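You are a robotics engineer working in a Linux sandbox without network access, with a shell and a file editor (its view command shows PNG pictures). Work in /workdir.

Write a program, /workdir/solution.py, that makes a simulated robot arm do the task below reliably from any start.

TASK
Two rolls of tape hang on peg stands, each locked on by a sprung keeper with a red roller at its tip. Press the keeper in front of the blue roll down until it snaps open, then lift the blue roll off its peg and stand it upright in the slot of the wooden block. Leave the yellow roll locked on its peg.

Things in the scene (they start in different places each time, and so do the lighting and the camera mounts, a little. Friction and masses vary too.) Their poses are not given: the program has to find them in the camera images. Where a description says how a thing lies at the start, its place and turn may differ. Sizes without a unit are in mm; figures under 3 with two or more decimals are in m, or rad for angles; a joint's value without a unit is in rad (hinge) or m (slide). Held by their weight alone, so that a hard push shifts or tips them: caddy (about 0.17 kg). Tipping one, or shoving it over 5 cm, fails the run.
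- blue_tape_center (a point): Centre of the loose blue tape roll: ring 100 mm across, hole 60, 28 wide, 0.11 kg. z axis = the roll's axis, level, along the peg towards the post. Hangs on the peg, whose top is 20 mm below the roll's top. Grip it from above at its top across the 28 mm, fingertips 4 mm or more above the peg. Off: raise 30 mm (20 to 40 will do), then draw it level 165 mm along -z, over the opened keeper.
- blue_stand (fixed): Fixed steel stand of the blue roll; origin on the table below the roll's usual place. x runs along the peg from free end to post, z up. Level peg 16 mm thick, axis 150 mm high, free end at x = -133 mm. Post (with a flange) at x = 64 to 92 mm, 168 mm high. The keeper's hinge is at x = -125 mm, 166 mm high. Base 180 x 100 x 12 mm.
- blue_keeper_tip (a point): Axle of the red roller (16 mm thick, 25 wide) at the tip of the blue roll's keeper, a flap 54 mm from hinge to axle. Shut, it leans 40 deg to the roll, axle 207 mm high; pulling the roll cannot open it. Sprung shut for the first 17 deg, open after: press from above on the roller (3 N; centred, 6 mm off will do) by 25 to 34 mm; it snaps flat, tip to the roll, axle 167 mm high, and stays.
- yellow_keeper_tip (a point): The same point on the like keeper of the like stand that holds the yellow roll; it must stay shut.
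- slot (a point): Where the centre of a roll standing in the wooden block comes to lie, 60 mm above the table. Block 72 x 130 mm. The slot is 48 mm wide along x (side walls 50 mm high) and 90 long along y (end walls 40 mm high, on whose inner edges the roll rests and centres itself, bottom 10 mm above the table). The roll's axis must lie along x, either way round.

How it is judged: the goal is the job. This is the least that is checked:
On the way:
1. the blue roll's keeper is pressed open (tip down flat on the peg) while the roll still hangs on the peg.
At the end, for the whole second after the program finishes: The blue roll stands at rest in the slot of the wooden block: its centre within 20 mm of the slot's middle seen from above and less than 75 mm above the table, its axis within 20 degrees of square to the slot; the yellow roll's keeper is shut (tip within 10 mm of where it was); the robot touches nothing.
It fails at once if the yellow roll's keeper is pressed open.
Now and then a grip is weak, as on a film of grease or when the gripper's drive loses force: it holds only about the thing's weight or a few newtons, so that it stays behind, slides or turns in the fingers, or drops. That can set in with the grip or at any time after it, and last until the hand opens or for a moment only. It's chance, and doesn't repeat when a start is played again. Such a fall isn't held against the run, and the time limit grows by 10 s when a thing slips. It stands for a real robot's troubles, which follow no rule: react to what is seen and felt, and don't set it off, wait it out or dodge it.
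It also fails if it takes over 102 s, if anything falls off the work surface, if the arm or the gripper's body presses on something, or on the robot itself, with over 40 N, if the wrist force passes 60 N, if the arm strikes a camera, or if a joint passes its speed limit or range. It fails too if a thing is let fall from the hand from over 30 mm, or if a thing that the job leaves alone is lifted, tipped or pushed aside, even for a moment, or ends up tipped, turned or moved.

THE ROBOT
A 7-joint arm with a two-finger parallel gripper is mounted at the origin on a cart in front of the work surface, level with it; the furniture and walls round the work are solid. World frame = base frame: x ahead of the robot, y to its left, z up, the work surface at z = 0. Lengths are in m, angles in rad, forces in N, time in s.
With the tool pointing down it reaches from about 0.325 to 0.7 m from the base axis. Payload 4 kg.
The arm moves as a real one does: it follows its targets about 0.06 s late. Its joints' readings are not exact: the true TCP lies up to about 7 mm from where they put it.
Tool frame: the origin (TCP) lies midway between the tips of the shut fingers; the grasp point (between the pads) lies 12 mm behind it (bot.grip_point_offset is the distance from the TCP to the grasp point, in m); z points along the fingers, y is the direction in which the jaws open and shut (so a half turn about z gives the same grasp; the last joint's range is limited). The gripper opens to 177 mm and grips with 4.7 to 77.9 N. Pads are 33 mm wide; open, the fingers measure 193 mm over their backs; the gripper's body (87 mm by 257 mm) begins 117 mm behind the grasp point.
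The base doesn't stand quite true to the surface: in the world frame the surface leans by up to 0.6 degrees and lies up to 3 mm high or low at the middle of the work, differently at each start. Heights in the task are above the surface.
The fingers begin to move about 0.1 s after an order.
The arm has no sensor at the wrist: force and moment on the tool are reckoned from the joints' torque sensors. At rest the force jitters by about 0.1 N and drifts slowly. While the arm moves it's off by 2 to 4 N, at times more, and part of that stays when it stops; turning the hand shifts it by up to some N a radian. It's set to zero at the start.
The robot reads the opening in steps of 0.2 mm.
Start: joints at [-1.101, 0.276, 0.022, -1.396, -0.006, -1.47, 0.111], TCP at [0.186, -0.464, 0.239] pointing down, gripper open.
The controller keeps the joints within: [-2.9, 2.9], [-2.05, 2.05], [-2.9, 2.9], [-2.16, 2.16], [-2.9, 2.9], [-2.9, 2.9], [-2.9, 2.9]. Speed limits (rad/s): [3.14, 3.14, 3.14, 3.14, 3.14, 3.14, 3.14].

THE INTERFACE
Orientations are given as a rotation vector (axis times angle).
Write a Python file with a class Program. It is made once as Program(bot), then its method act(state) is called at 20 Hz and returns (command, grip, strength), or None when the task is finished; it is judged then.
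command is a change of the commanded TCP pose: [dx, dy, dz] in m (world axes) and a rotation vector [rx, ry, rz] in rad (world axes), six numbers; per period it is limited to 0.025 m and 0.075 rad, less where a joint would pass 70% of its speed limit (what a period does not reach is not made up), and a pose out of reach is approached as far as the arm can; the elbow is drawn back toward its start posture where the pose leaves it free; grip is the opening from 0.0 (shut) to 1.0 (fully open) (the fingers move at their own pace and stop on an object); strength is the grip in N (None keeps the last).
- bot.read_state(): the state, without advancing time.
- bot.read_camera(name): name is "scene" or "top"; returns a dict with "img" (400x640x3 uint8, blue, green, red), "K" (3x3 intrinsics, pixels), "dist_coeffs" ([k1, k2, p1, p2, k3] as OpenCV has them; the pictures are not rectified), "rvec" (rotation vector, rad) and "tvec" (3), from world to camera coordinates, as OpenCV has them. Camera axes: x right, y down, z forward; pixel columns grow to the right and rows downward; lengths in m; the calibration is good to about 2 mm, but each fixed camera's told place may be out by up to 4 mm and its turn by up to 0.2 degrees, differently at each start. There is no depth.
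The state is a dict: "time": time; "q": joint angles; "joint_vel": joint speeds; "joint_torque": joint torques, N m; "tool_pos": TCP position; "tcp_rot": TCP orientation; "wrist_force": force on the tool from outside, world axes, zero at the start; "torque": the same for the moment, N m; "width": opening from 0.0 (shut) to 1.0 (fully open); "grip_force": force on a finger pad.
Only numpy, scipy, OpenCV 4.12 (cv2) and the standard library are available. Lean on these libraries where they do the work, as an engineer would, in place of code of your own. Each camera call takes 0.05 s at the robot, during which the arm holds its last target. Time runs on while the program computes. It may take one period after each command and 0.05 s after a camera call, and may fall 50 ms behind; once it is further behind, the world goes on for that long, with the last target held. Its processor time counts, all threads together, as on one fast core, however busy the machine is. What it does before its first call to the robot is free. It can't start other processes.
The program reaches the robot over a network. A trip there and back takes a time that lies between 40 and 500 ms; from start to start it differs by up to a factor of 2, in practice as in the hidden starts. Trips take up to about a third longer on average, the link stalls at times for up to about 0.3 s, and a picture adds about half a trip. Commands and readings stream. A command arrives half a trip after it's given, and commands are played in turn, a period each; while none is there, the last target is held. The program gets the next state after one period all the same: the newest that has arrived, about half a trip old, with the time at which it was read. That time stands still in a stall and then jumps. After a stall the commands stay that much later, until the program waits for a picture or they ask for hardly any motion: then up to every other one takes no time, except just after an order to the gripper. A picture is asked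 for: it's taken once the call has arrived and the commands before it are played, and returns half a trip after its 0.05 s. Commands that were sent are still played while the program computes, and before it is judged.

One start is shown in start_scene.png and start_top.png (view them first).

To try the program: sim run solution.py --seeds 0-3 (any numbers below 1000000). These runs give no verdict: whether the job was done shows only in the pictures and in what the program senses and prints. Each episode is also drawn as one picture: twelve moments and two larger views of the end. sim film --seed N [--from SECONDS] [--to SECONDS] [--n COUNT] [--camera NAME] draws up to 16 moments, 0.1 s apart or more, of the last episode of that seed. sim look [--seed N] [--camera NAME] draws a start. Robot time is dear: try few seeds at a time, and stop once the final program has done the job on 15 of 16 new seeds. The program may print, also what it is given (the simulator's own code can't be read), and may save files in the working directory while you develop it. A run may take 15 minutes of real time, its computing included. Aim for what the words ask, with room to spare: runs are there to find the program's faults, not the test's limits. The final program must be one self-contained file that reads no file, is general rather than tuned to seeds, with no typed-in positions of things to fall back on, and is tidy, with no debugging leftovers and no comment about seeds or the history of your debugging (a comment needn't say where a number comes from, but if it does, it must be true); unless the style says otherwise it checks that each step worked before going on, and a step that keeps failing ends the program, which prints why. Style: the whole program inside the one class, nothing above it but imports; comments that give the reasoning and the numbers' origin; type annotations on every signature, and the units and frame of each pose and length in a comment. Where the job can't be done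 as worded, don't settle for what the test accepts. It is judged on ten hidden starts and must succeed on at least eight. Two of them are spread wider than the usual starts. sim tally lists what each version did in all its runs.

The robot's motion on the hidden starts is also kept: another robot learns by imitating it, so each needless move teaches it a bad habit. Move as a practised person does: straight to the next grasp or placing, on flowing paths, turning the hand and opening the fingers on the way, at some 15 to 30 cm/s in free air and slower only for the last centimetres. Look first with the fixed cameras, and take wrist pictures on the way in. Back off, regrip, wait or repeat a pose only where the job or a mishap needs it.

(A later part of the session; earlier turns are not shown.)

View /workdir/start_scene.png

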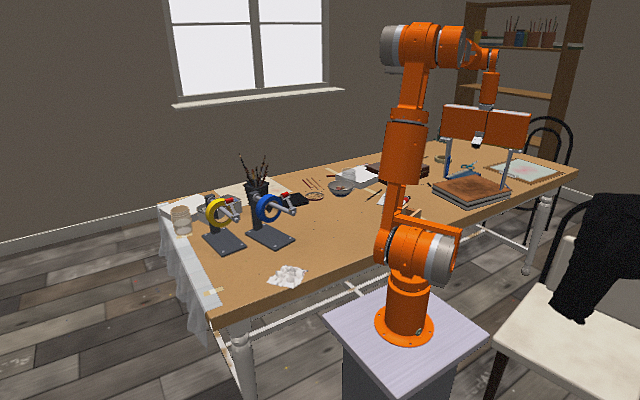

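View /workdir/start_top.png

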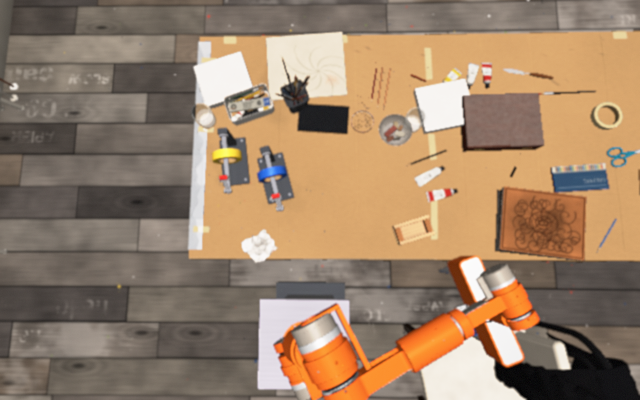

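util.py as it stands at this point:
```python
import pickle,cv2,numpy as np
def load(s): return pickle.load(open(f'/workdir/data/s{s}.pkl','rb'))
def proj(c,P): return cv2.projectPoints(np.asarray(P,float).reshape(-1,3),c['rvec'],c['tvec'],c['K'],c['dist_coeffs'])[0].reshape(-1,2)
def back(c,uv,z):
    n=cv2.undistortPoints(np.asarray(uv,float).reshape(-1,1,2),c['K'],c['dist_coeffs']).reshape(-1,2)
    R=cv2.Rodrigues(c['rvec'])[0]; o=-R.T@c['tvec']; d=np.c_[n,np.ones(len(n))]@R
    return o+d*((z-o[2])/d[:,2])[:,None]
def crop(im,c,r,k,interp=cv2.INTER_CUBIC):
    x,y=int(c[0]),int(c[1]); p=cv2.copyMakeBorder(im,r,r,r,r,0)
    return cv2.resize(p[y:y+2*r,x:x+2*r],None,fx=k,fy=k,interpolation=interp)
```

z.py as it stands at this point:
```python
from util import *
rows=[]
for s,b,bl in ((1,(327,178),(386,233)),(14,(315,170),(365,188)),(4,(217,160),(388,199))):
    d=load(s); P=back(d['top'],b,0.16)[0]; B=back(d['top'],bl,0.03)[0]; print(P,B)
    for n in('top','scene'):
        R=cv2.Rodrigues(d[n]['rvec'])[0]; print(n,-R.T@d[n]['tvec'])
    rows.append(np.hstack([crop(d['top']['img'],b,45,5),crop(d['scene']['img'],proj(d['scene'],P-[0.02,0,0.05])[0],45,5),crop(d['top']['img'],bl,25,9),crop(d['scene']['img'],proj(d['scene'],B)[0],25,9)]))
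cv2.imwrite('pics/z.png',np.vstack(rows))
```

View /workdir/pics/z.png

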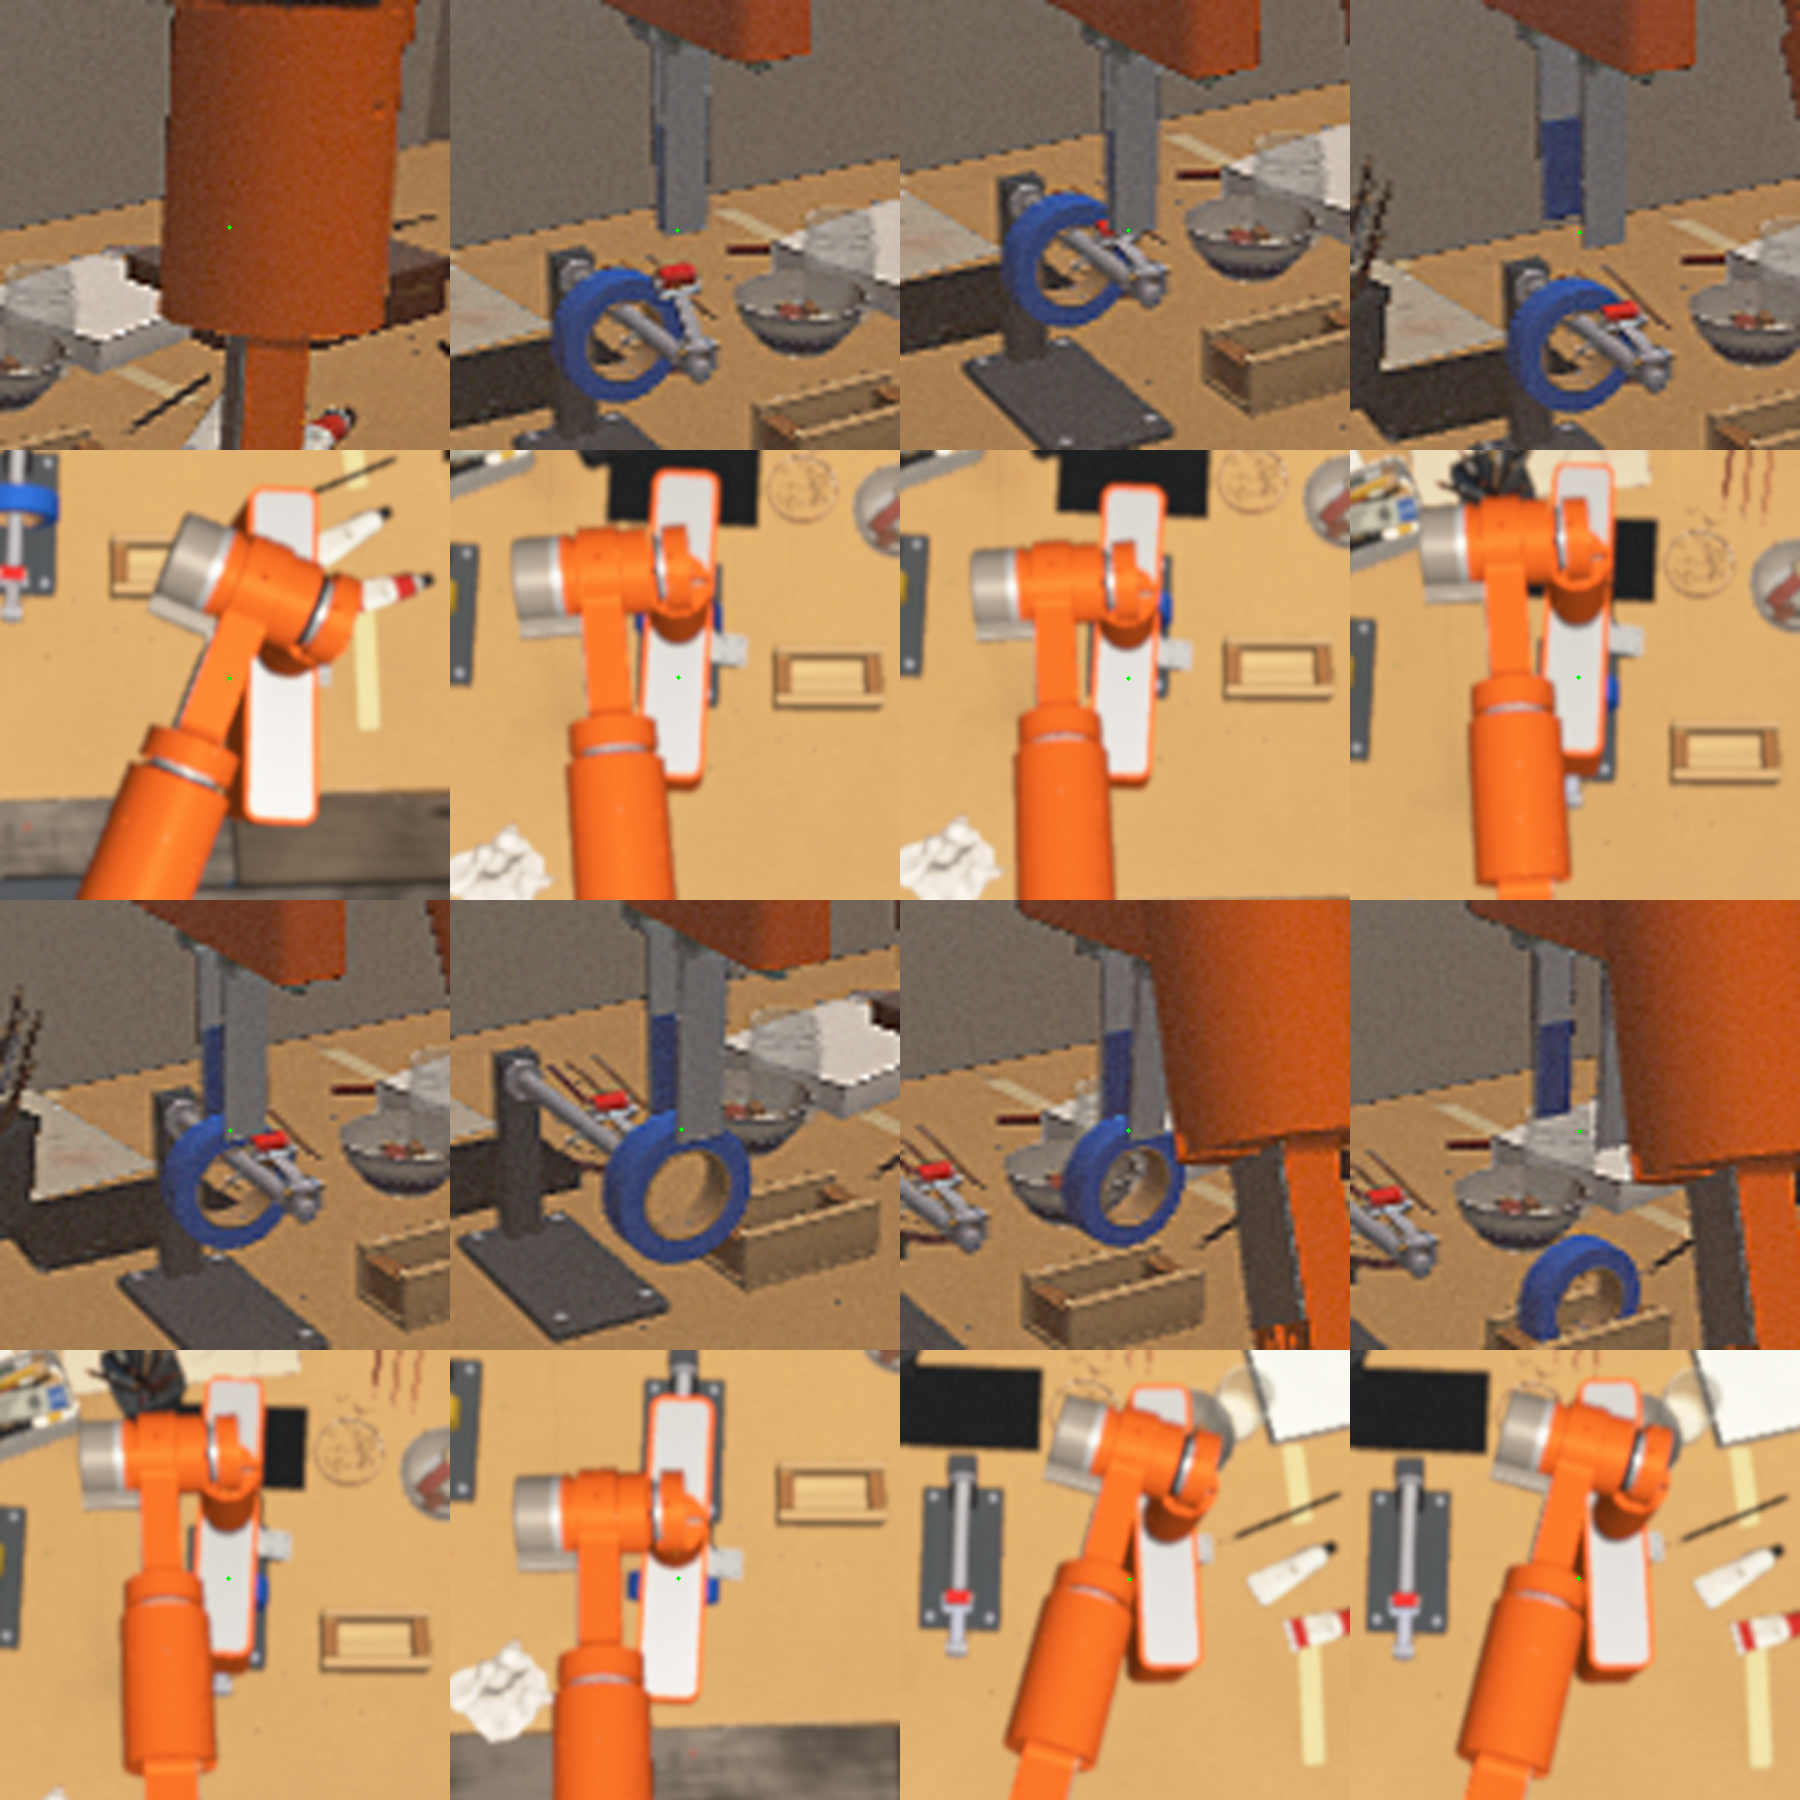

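```bash
cd /workdir; cat > vis.py <<'E'
import numpy as np, cv2
from scipy.spatial.transform import Rotation as Rot
from util import *
def prism(outline, z0, z1, sides=None):
    """outline ccw (n,2) -> list of (poly, group)"""
    n=len(outline); lo=np.c_[outline,np.full(n,z0)]; hi=np.c_[outline,np.full(n,z1)]
    f=[(hi,0),(lo[::-1],1)]
    for i in range(n):
        j=(i+1)%n; f.append((np.array([lo[i],lo[j],hi[j],hi[i]]),2+i*(sides or n)//n))
    return f
def box(x0,x1,y0,y1,z0,z1):
    c=np.array([[x0,y0,z0],[x1,y0,z0],[x1,y1,z0],[x0,y1,z0],[x0,y0,z1],[x1,y0,z1],[x1,y1,z1],[x0,y1,z1]])
    return c[[[4,5,6,7],[0,1,5,4],[1,2,6,5],[2,3,7,6],[3,0,4,7]]], np.arange(5)
def tube(ro,ri,x0,x1,n,cuts=1):
    """about the x axis"""
    a=np.linspace(0,2*np.pi,n+1); 
    def ring(r,x): return np.c_[np.full(n+1,x),r*np.cos(a),r*np.sin(a)]
    def band(p,q): return np.stack([p[:-1],p[1:],q[1:],q[:-1]],1)
    xs=np.linspace(x0,x1,cuts+1); sec=np.arange(n)*8//n
    Q=[band(ring(ro,u),ring(ro,v)) for u,v in zip(xs,xs[1:])]; G=[sec]*cuts
    Q+=[band(ring(ro,x1),ring(ri,x1)),band(ring(ri,x0),ring(ro,x0))]; G+=[np.full(n,8),np.full(n,9)]
    if ri: Q.append(band(ring(ri,x1),ring(ri,x0))); G.append(10+sec//2)
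    return np.concatenate(Q),np.concatenate(G)
def put(part,pos,rv=(0,0,0)):
    return part[0]@cv2.Rodrigues(np.array(rv,float))[0].T+pos,part[1]
def join(*parts):
    off=np.cumsum([0]+[p[1].max()+1 for p in parts])
    return np.concatenate([p[0] for p in parts]),np.concatenate([p[1]+o for p,o in zip(parts,off)])
def eye(c): return -cv2.Rodrigues(c['rvec'])[0].T@c['tvec']
def coverage(c,model,lo,size,SS=4):
    Q,G=model; ray=Q.mean(1)-eye(c); nrm=np.cross(Q[:,2]-Q[:,0],Q[:,3]-Q[:,1])
    vis=np.flatnonzero((nrm*ray).sum(1)<0)
    # low things first
    vis=vis[np.argsort(Q[vis,:,2].max(1)+0.2*Q[vis,:,2].mean(1)-0.05*np.linalg.norm(ray[vis],axis=1))]
    uv=np.rint(((proj(c,Q[vis])-lo+0.5)*SS-0.5)*16).astype(np.int32).reshape(-1,4,2)
    w,h=size; lab=np.zeros((h*SS,w*SS),np.uint8)
    for q,g in zip(uv,G[vis].tolist()): cv2.fillConvexPoly(lab,q,g+1,cv2.LINE_8,4)
    return lab
def fit(c,build,x0,steps,blurs=(2.5,2,1.5,1,0.5,0.5,0.5),psf=0.8,SS=4,dbg=None,scale=20):
    x=np.array(x0,float); steps=np.array(steps,float)
    uv=proj(c,build(x)[0]); lo=np.maximum(uv.min(0).astype(int)-9,0); hi=np.minimum(uv.max(0).astype(int)+10,c['img'].shape[1::-1]); size=hi-lo; w,h=size
    obs=c['img'][lo[1]:hi[1],lo[0]:hi[0]].astype(np.float32)
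    cell=(np.arange(h*SS)[:,None]//SS*w+np.arange(w*SS)//SS)
    n=build(x)[1].max()+2
    blur=lambda im,s: cv2.GaussianBlur(im,(0,0),s)
    for b in blurs:
        lab=coverage(c,build(x),lo,size,SS)
        C=(np.bincount((cell*n+lab).ravel(),minlength=w*h*n).reshape(h,w,n)/SS**2).astype(np.float32)
        out=cv2.erode((C[...,0]>0.99).astype(np.float32),np.ones((2*int(b+1.5)+1,)*2))[...,None]
        bg=(blur(obs*out,2+b)+1e-6*obs)/(blur(out,2+b)[...,None]+1e-6); bg=np.where(out>0,obs,bg)
        s=np.hypot(psf,b); tgt=blur(obs,b)
        A=blur(C[...,1:].copy(),s).reshape(w*h,-1); y=(tgt-blur(C[...,:1]*bg,s)).reshape(-1,3)
        near=(out.ravel()==0); A=A[near]; y=y[near]; wt=np.ones(len(A),np.float32)
        mean=(A.T@tgt.reshape(-1,3)[near])/(A.sum(0)[:,None]+1e-6)
        for _ in range(2):
            col=np.linalg.solve((A.T*wt)@A+0.1*np.eye(n-1),(A.T*wt)@y+0.1*mean); r=y-A@col
            wt=1/(1+(r**2).mean(1)/scale**2)
        pal=np.zeros((1,256,4),np.uint8); pal[0,1:n,:3]=np.clip(col,0,255); pal[0,0,3]=255
        def pic(lab):
            im=cv2.resize(cv2.LUT(cv2.merge([lab]*4),pal),(w,h),interpolation=cv2.INTER_AREA).astype(np.float32)
            return blur(im[...,:3]+im[...,3:]/255*bg,s).reshape(-1,3)[near]
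        J=np.stack([(pic(coverage(c,build(x+d),lo,size,SS))-pic(coverage(c,build(x-d),lo,size,SS))).ravel()/2 for d in np.diag(steps)],1)
        W=np.repeat(wt,3); dx=np.linalg.solve((J.T*W)@J+1e-3*np.eye(len(x)),(J.T*W)@r.ravel())
        x+=np.clip(dx*1.3,-3,3)*steps
        if dbg is not None and dbg and dbg[0] is True: print(np.round(dx,2))
    if dbg is not None:
        m=obs.copy().reshape(-1,3); m[near]=pic(coverage(c,build(x),lo,size,SS)); dbg.append(np.hstack([obs,m.reshape(h,w,3)]).clip(0,255).astype(np.uint8))
    return x,float(np.sqrt((r**2).mean()))
ROLL=tube(.05,.03,-.014,.014,24)
def keeper(ang,wd=0.008):
    return put(join(box(0,.046,-wd,wd,-.003,.003),put(tube(.008,0,-.0125,.0125,8),(.054,0,0),(0,0,np.pi/2))),(-.125,0,.166),(0,-ang,0))
def stand(x,bx=0.01,pw=0.015):
    return put(join(box(bx-.09,bx+.09,-.05,.05,0,.012),box(.068,.092,-pw,pw,.012,.168),put(tube(.008,0,-.133,.068,8,1),(0,0,.15)),box(-.133,-.117,-.012,.012,.14,.17),keeper(.861),put(ROLL,(x[3],0,.128))),(x[0],x[1],0),(0,0,x[2]))
BLOCK=join(box(-.024,.024,-.045,.045,0,.008),box(-.024,.024,.045,.065,0,.04),box(-.024,.024,-.065,-.045,0,.04),box(.024,.036,-.065,.065,0,.05),box(-.036,-.024,-.065,.065,0,.05))
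def block(x): return put(BLOCK,(x[0],x[1],0),(0,0,x[2]))
def blobs(c,mask,z):
    n,l,st,ce=cv2.connectedComponentsWithStats(mask.astype(np.uint8))
    return [(back(c,ce[i],z)[0],st[i,4]) for i in range(1,n) if st[i,4]>=8]
def masks(c):
    h,s,v=cv2.cvtColor(c['img'],cv2.COLOR_BGR2HSV).transpose(2,0,1)
    return dict(blue=(h>100)&(h<125)&(s>100)&(v>50),yellow=(h>22)&(h<35)&(s>135)&(v>120),red=((h<6)|(h>172))&(s>130)&(v>110))
def find_stand(c,col):
    m=masks(c); best=None
    for p,a in blobs(c,m[col],.17):
        for q,b in blobs(c,m['red'],.21):
            d=np.linalg.norm((p-q)[:2]); cost=abs(d-.09)/.02+abs(np.log(a/260))*2+abs(np.log(b/35))
            if best is None or cost<best[0]: best=(cost,p,q,a,b)
    cost,p,q,a,b=best; u=(p-q)[:2]; d=np.linalg.norm(u); u/=d
    return np.r_[q[:2]+.09*u,np.arctan2(u[1],u[0]),d-.09],(round(cost,2),a,b)
def find_block(c):
    px=.003; xs=np.arange(.1,.85,px); ys=np.arange(-.8,.8,px)
    X,Y=np.meshgrid(xs,ys,indexing='ij')
    # coarse grid projection then resize
    uv=proj(c,np.c_[X.ravel(),Y.ravel(),np.full(X.size,.04)]).reshape(*X.shape,2).astype(np.float32)
    im=np.log(cv2.remap(c['img'],uv,None,cv2.INTER_LINEAR).astype(np.float32)+10)
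    f=im[...,2]-im[...,1]
    g=np.arange(-27,28)*px; u,v=np.meshgrid(g,g,indexing='ij'); best=[]
    for a in np.arange(-90,90,10)*np.pi/180:
        x=u*np.cos(a)+v*np.sin(a); y=-u*np.sin(a)+v*np.cos(a)
        t=((abs(x)<.024)&(abs(y)>.045)&(abs(y)<.065))-.3*((abs(x)<.036)&(abs(y)<.045))
        t=cv2.GaussianBlur(t.astype(np.float32),(0,0),1)
        r=cv2.matchTemplate(f,t,cv2.TM_CCOEFF_NORMED,mask=((abs(x)<.042)&(abs(y)<.072)).astype(np.float32)); r[~np.isfinite(r)]=0
        best.append(r)
    best=np.array(best); k,i,j=np.unravel_index(best.argmax(),best.shape); s=best.max(); b2=best.max(0); b2[max(i-15,0):i+15,max(j-15,0):j+15]=0
    return np.array([xs[i+27],ys[j+27],(k*10-90)*np.pi/180]),(round(float(s),2),round(float(b2.max()),2))
def sheet(ims,name,k=4,cols=4):
    H=max(i.shape[0] for i in ims); W=max(i.shape[1] for i in ims)
    ims=[cv2.copyMakeBorder(i,0,H-i.shape[0],0,W-i.shape[1],0) for i in ims]; ims+=[ims[0]*0]*(-len(ims)%cols)
    cv2.imwrite(name,cv2.resize(np.vstack([np.hstack(ims[i:i+cols]) for i in range(0,len(ims),cols)]),None,fx=k,fy=k,interpolation=cv2.INTER_CUBIC))
if __name__=='__main__':
    import time; cv2.setNumThreads(1); np.set_printoptions(precision=1,suppress=True,linewidth=200); D=[];E=[]
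    for s in range(16):
        c=load(s)['top']; t0=time.process_time(); x0,i=find_stand(c,'blue'); y0,j=find_stand(c,'yellow'); t1=time.process_time()
        x,r=fit(c,lambda x:stand(x[:4],x[4],x[5]),np.r_[x0,.01,.015],[.0015,.0015,.015,.0015,.0015,.0015],dbg=D); t2=time.process_time()
        b0,k=find_block(c); t3=time.process_time(); b,rb=fit(c,block,b0,[.0015,.0015,.025],dbg=E); t4=time.process_time()
        print(s,x*1000,(x[:4]-x0)*1000,i,j,'%.1f'%r,'|',b*1000,(b-b0)*1000,k,'%.1f'%rb,np.diff([t0,t1,t2,t3,t4])*1000)
    sheet(D[:8]+E[:8],'pics/z.png',3)
E
OMP_NUM_THREADS=1 OPENBLAS_NUM_THREADS=1 python3 vis.py
```

View /workdir/pics/z.png

```text
0 [ 606.   120.4 -160.6    2.     9.8   13.6] [ 2.3  6.4 83.7  1.1] (np.float64(0.17), np.int32(261), np.int32(31)) (np.float64(0.46), np.int32(244), np.int32(31)) 9.6 | [ 451.8 -340.4 -381.7] [ -2.2  -2.4 -32.6] (0.9, 0.72) 5.0 [ 11.1 203.8 504.   50.1]
1 [ 553.2 -103.4  419.9   -2.7    9.7   13.7] [  2.6  -5.2 -85.2   1. ] (np.float64(0.25), np.int32(255), np.int32(34)) (np.float64(0.23), np.int32(242), np.int32(38)) 8.5 | [ 362.7 -308.5  191.4] [-1.3 -0.5 16.9] (0.94, 0.74) 8.2 [ 10.4 200.1 419.1  41.8]
2 [565.  311.4 -33.6   1.6  10.9  10.2] [  1.6   8.4 134.7   1.3] (np.float64(0.28), np.int32(255), np.int32(28)) (np.float64(0.61), np.int32(210), np.int32(30)) 14.8 | [ 433.4 -211.7 -124.3] [-2.6  0.3 50.2] (0.86, 0.72) 5.3 [  9.8 195.  417.7  37.9]
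3 [598.9  84.  251.9  -1.2  12.2  15.5] [-0.5  2.3 36.9  2.8] (np.float64(0.42), np.int32(256), np.int32(29)) (np.float64(1.59), np.int32(133), np.int32(30)) 10.8 | [ 391.9 -173.3 -397.8] [ -2.1  -0.3 -48.7] (0.83, 0.71) 5.4 [  9.9 168.9 380.6  38.5]
4 [652.1 265.  201.   -2.7   5.8  18.8] [  0.8   8.  111.9   1. ] (np.float64(0.47), np.int32(299), np.int32(35)) (np.float64(0.16), np.int32(250), np.int32(34)) 10.2 | [ 520.2 -323.8  154.7] [  0.2  -3.8 -19.8] (0.91, 0.71) 7.1 [ 13.4 180.2 391.7  35.4]
5 [ 521.8   20.1 -194.1    2.9    9.8   14.4] [ 1.   6.  65.4  1.3] (np.float64(0.22), np.int32(275), np.int32(34)) (np.float64(0.63), np.int32(211), np.int32(32)) 9.9 | [ 409.4 -320.9   47.6] [-2.6 -3.9 47.6] (0.91, 0.72) 7.3 [ 12.2 148.2 395.1  35.6]
6 [ 643.   167.3 -193.6   -2.     9.8   13.1] [  1.1   6.8 104.    1.6] (np.float64(0.5), np.int32(232), np.int32(32)) (np.float64(0.99), np.int32(178), np.int32(31)) 8.1 | [ 553.2 -275.7  108.5] [  0.2  -0.7 -66. ] (0.86, 0.72) 5.0 [  7.8 181.8 420.7  33.7]
7 [521.4 -53.1  79.1   0.9  12.6  16.5] [-0.8  0.  -6.   1.5] (np.float64(0.26), np.int32(284), np.int32(37)) (np.float64(0.32), np.int32(271), np.int32(40)) 10.7 | [ 427.2 -298.8 -225.8] [  0.2  -2.8 -51.3] (0.86, 0.72) 4.8 [ 13.2 190.4 417.8  36.9]
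8 [494.  177.3  -3.8  -0.9   9.4  13.7] [  1.1   8.2 117.4   0.3] (np.float64(0.08), np.int32(262), np.int32(35)) (np.float64(0.74), np.int32(191), np.int32(35)) 11.5 | [ 383.9 -177.5  332.1] [ -1.1  -1.5 -17. ] (0.93, 0.66) 4.9 [ 11.8 188.1 428.8  45.5]
9 [651.7 102.9 -53.   -1.4   7.3  15.9] [  1.5   6.7 103.9   1.5] (np.float64(0.32), np.int32(268), np.int32(31)) (np.float64(1.18), np.int32(169), np.int32(27)) 11.5 | [ 476.9 -287.2 -178. ] [-1.1 -0.2 -3.4] (0.86, 0.76) 5.5 [ 14.1 189.2 410.5  42. ]
10 [ 671.2  142.9 -530.1    3.8   10.4   13.6] [  5.2   8.6 139.1   1. ] (np.float64(0.79), np.int32(222), np.int32(25)) (np.float64(0.32), np.int32(233), np.int32(32)) 7.5 | [ 426.  -380.9 -221. ] [ -1.   -0.9 -46.4] (0.8, 0.74) 8.7 [ 11.2 205.1 457.8  45.8]
11 [ 579.6  164.3 -626.     2.2   13.6   10.8] [  5.    7.2 130.4   0.6] (np.float64(0.38), np.int32(250), np.int32(28)) (np.float64(0.32), np.int32(253), np.int32(31)) 10.6 | [ 445.4 -244.8  388.3] [ 0.4 -2.8 39.3] (0.91, 0.72) 5.0 [ 12.4 211.5 444.4  41.6]
12 [ 537.  -127.8 -106.2    3.    12.3   15.6] [ -0.5  -2.2 -30.6   1.4] (np.float64(0.21), np.int32(261), np.int32(31)) (np.float64(0.47), np.int32(246), np.int32(26)) 11.9 | [ 427.7 -338.   134.1] [  0.7  -3.  -40.5] (0.92, 0.72) 5.2 [ 13.2 182.  401.6  36.2]
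13 [ 597.4  -76.7 -294.     3.7   10.6   15.5] [ 0.2  3.1 31.5  1.9] (np.float64(0.38), np.int32(252), np.int32(28)) (np.float64(1.01), np.int32(170), np.int32(30)) 9.7 | [ 431.3 -267.  -197.6] [  1.3  -1.  -23. ] (0.93, 0.72) 4.4 [ 13.  151.1 430.6  34.9]
14 [614.4 -51.1 -55.8  -2.5   7.7  15.7] [ 3.3  1.  24.8 -0.5] (np.float64(0.22), np.int32(268), np.int32(33)) (np.float64(1.3), np.int32(153), np.int32(32)) 13.3 | [ 561.9 -227.5  -28.8] [ -0.1  -0.5 -28.8] (0.93, 0.8) 7.0 [ 12.8 181.3 440.2  37.2]
15 [656.1 187.1 -59.5  -0.9   6.6  17.5] [ 4.3  7.3 99.4 -2.3] (np.float64(0.29), np.int32(252), np.int32(30)) (np.float64(0.18), np.int32(248), np.int32(33)) 10.7 | [ 403.6 -248.3 -138.5] [ 0.6 -0.3 36. ] (0.91, 0.72) 4.2 [ 12.1 180.6 399.6  43.1]
```

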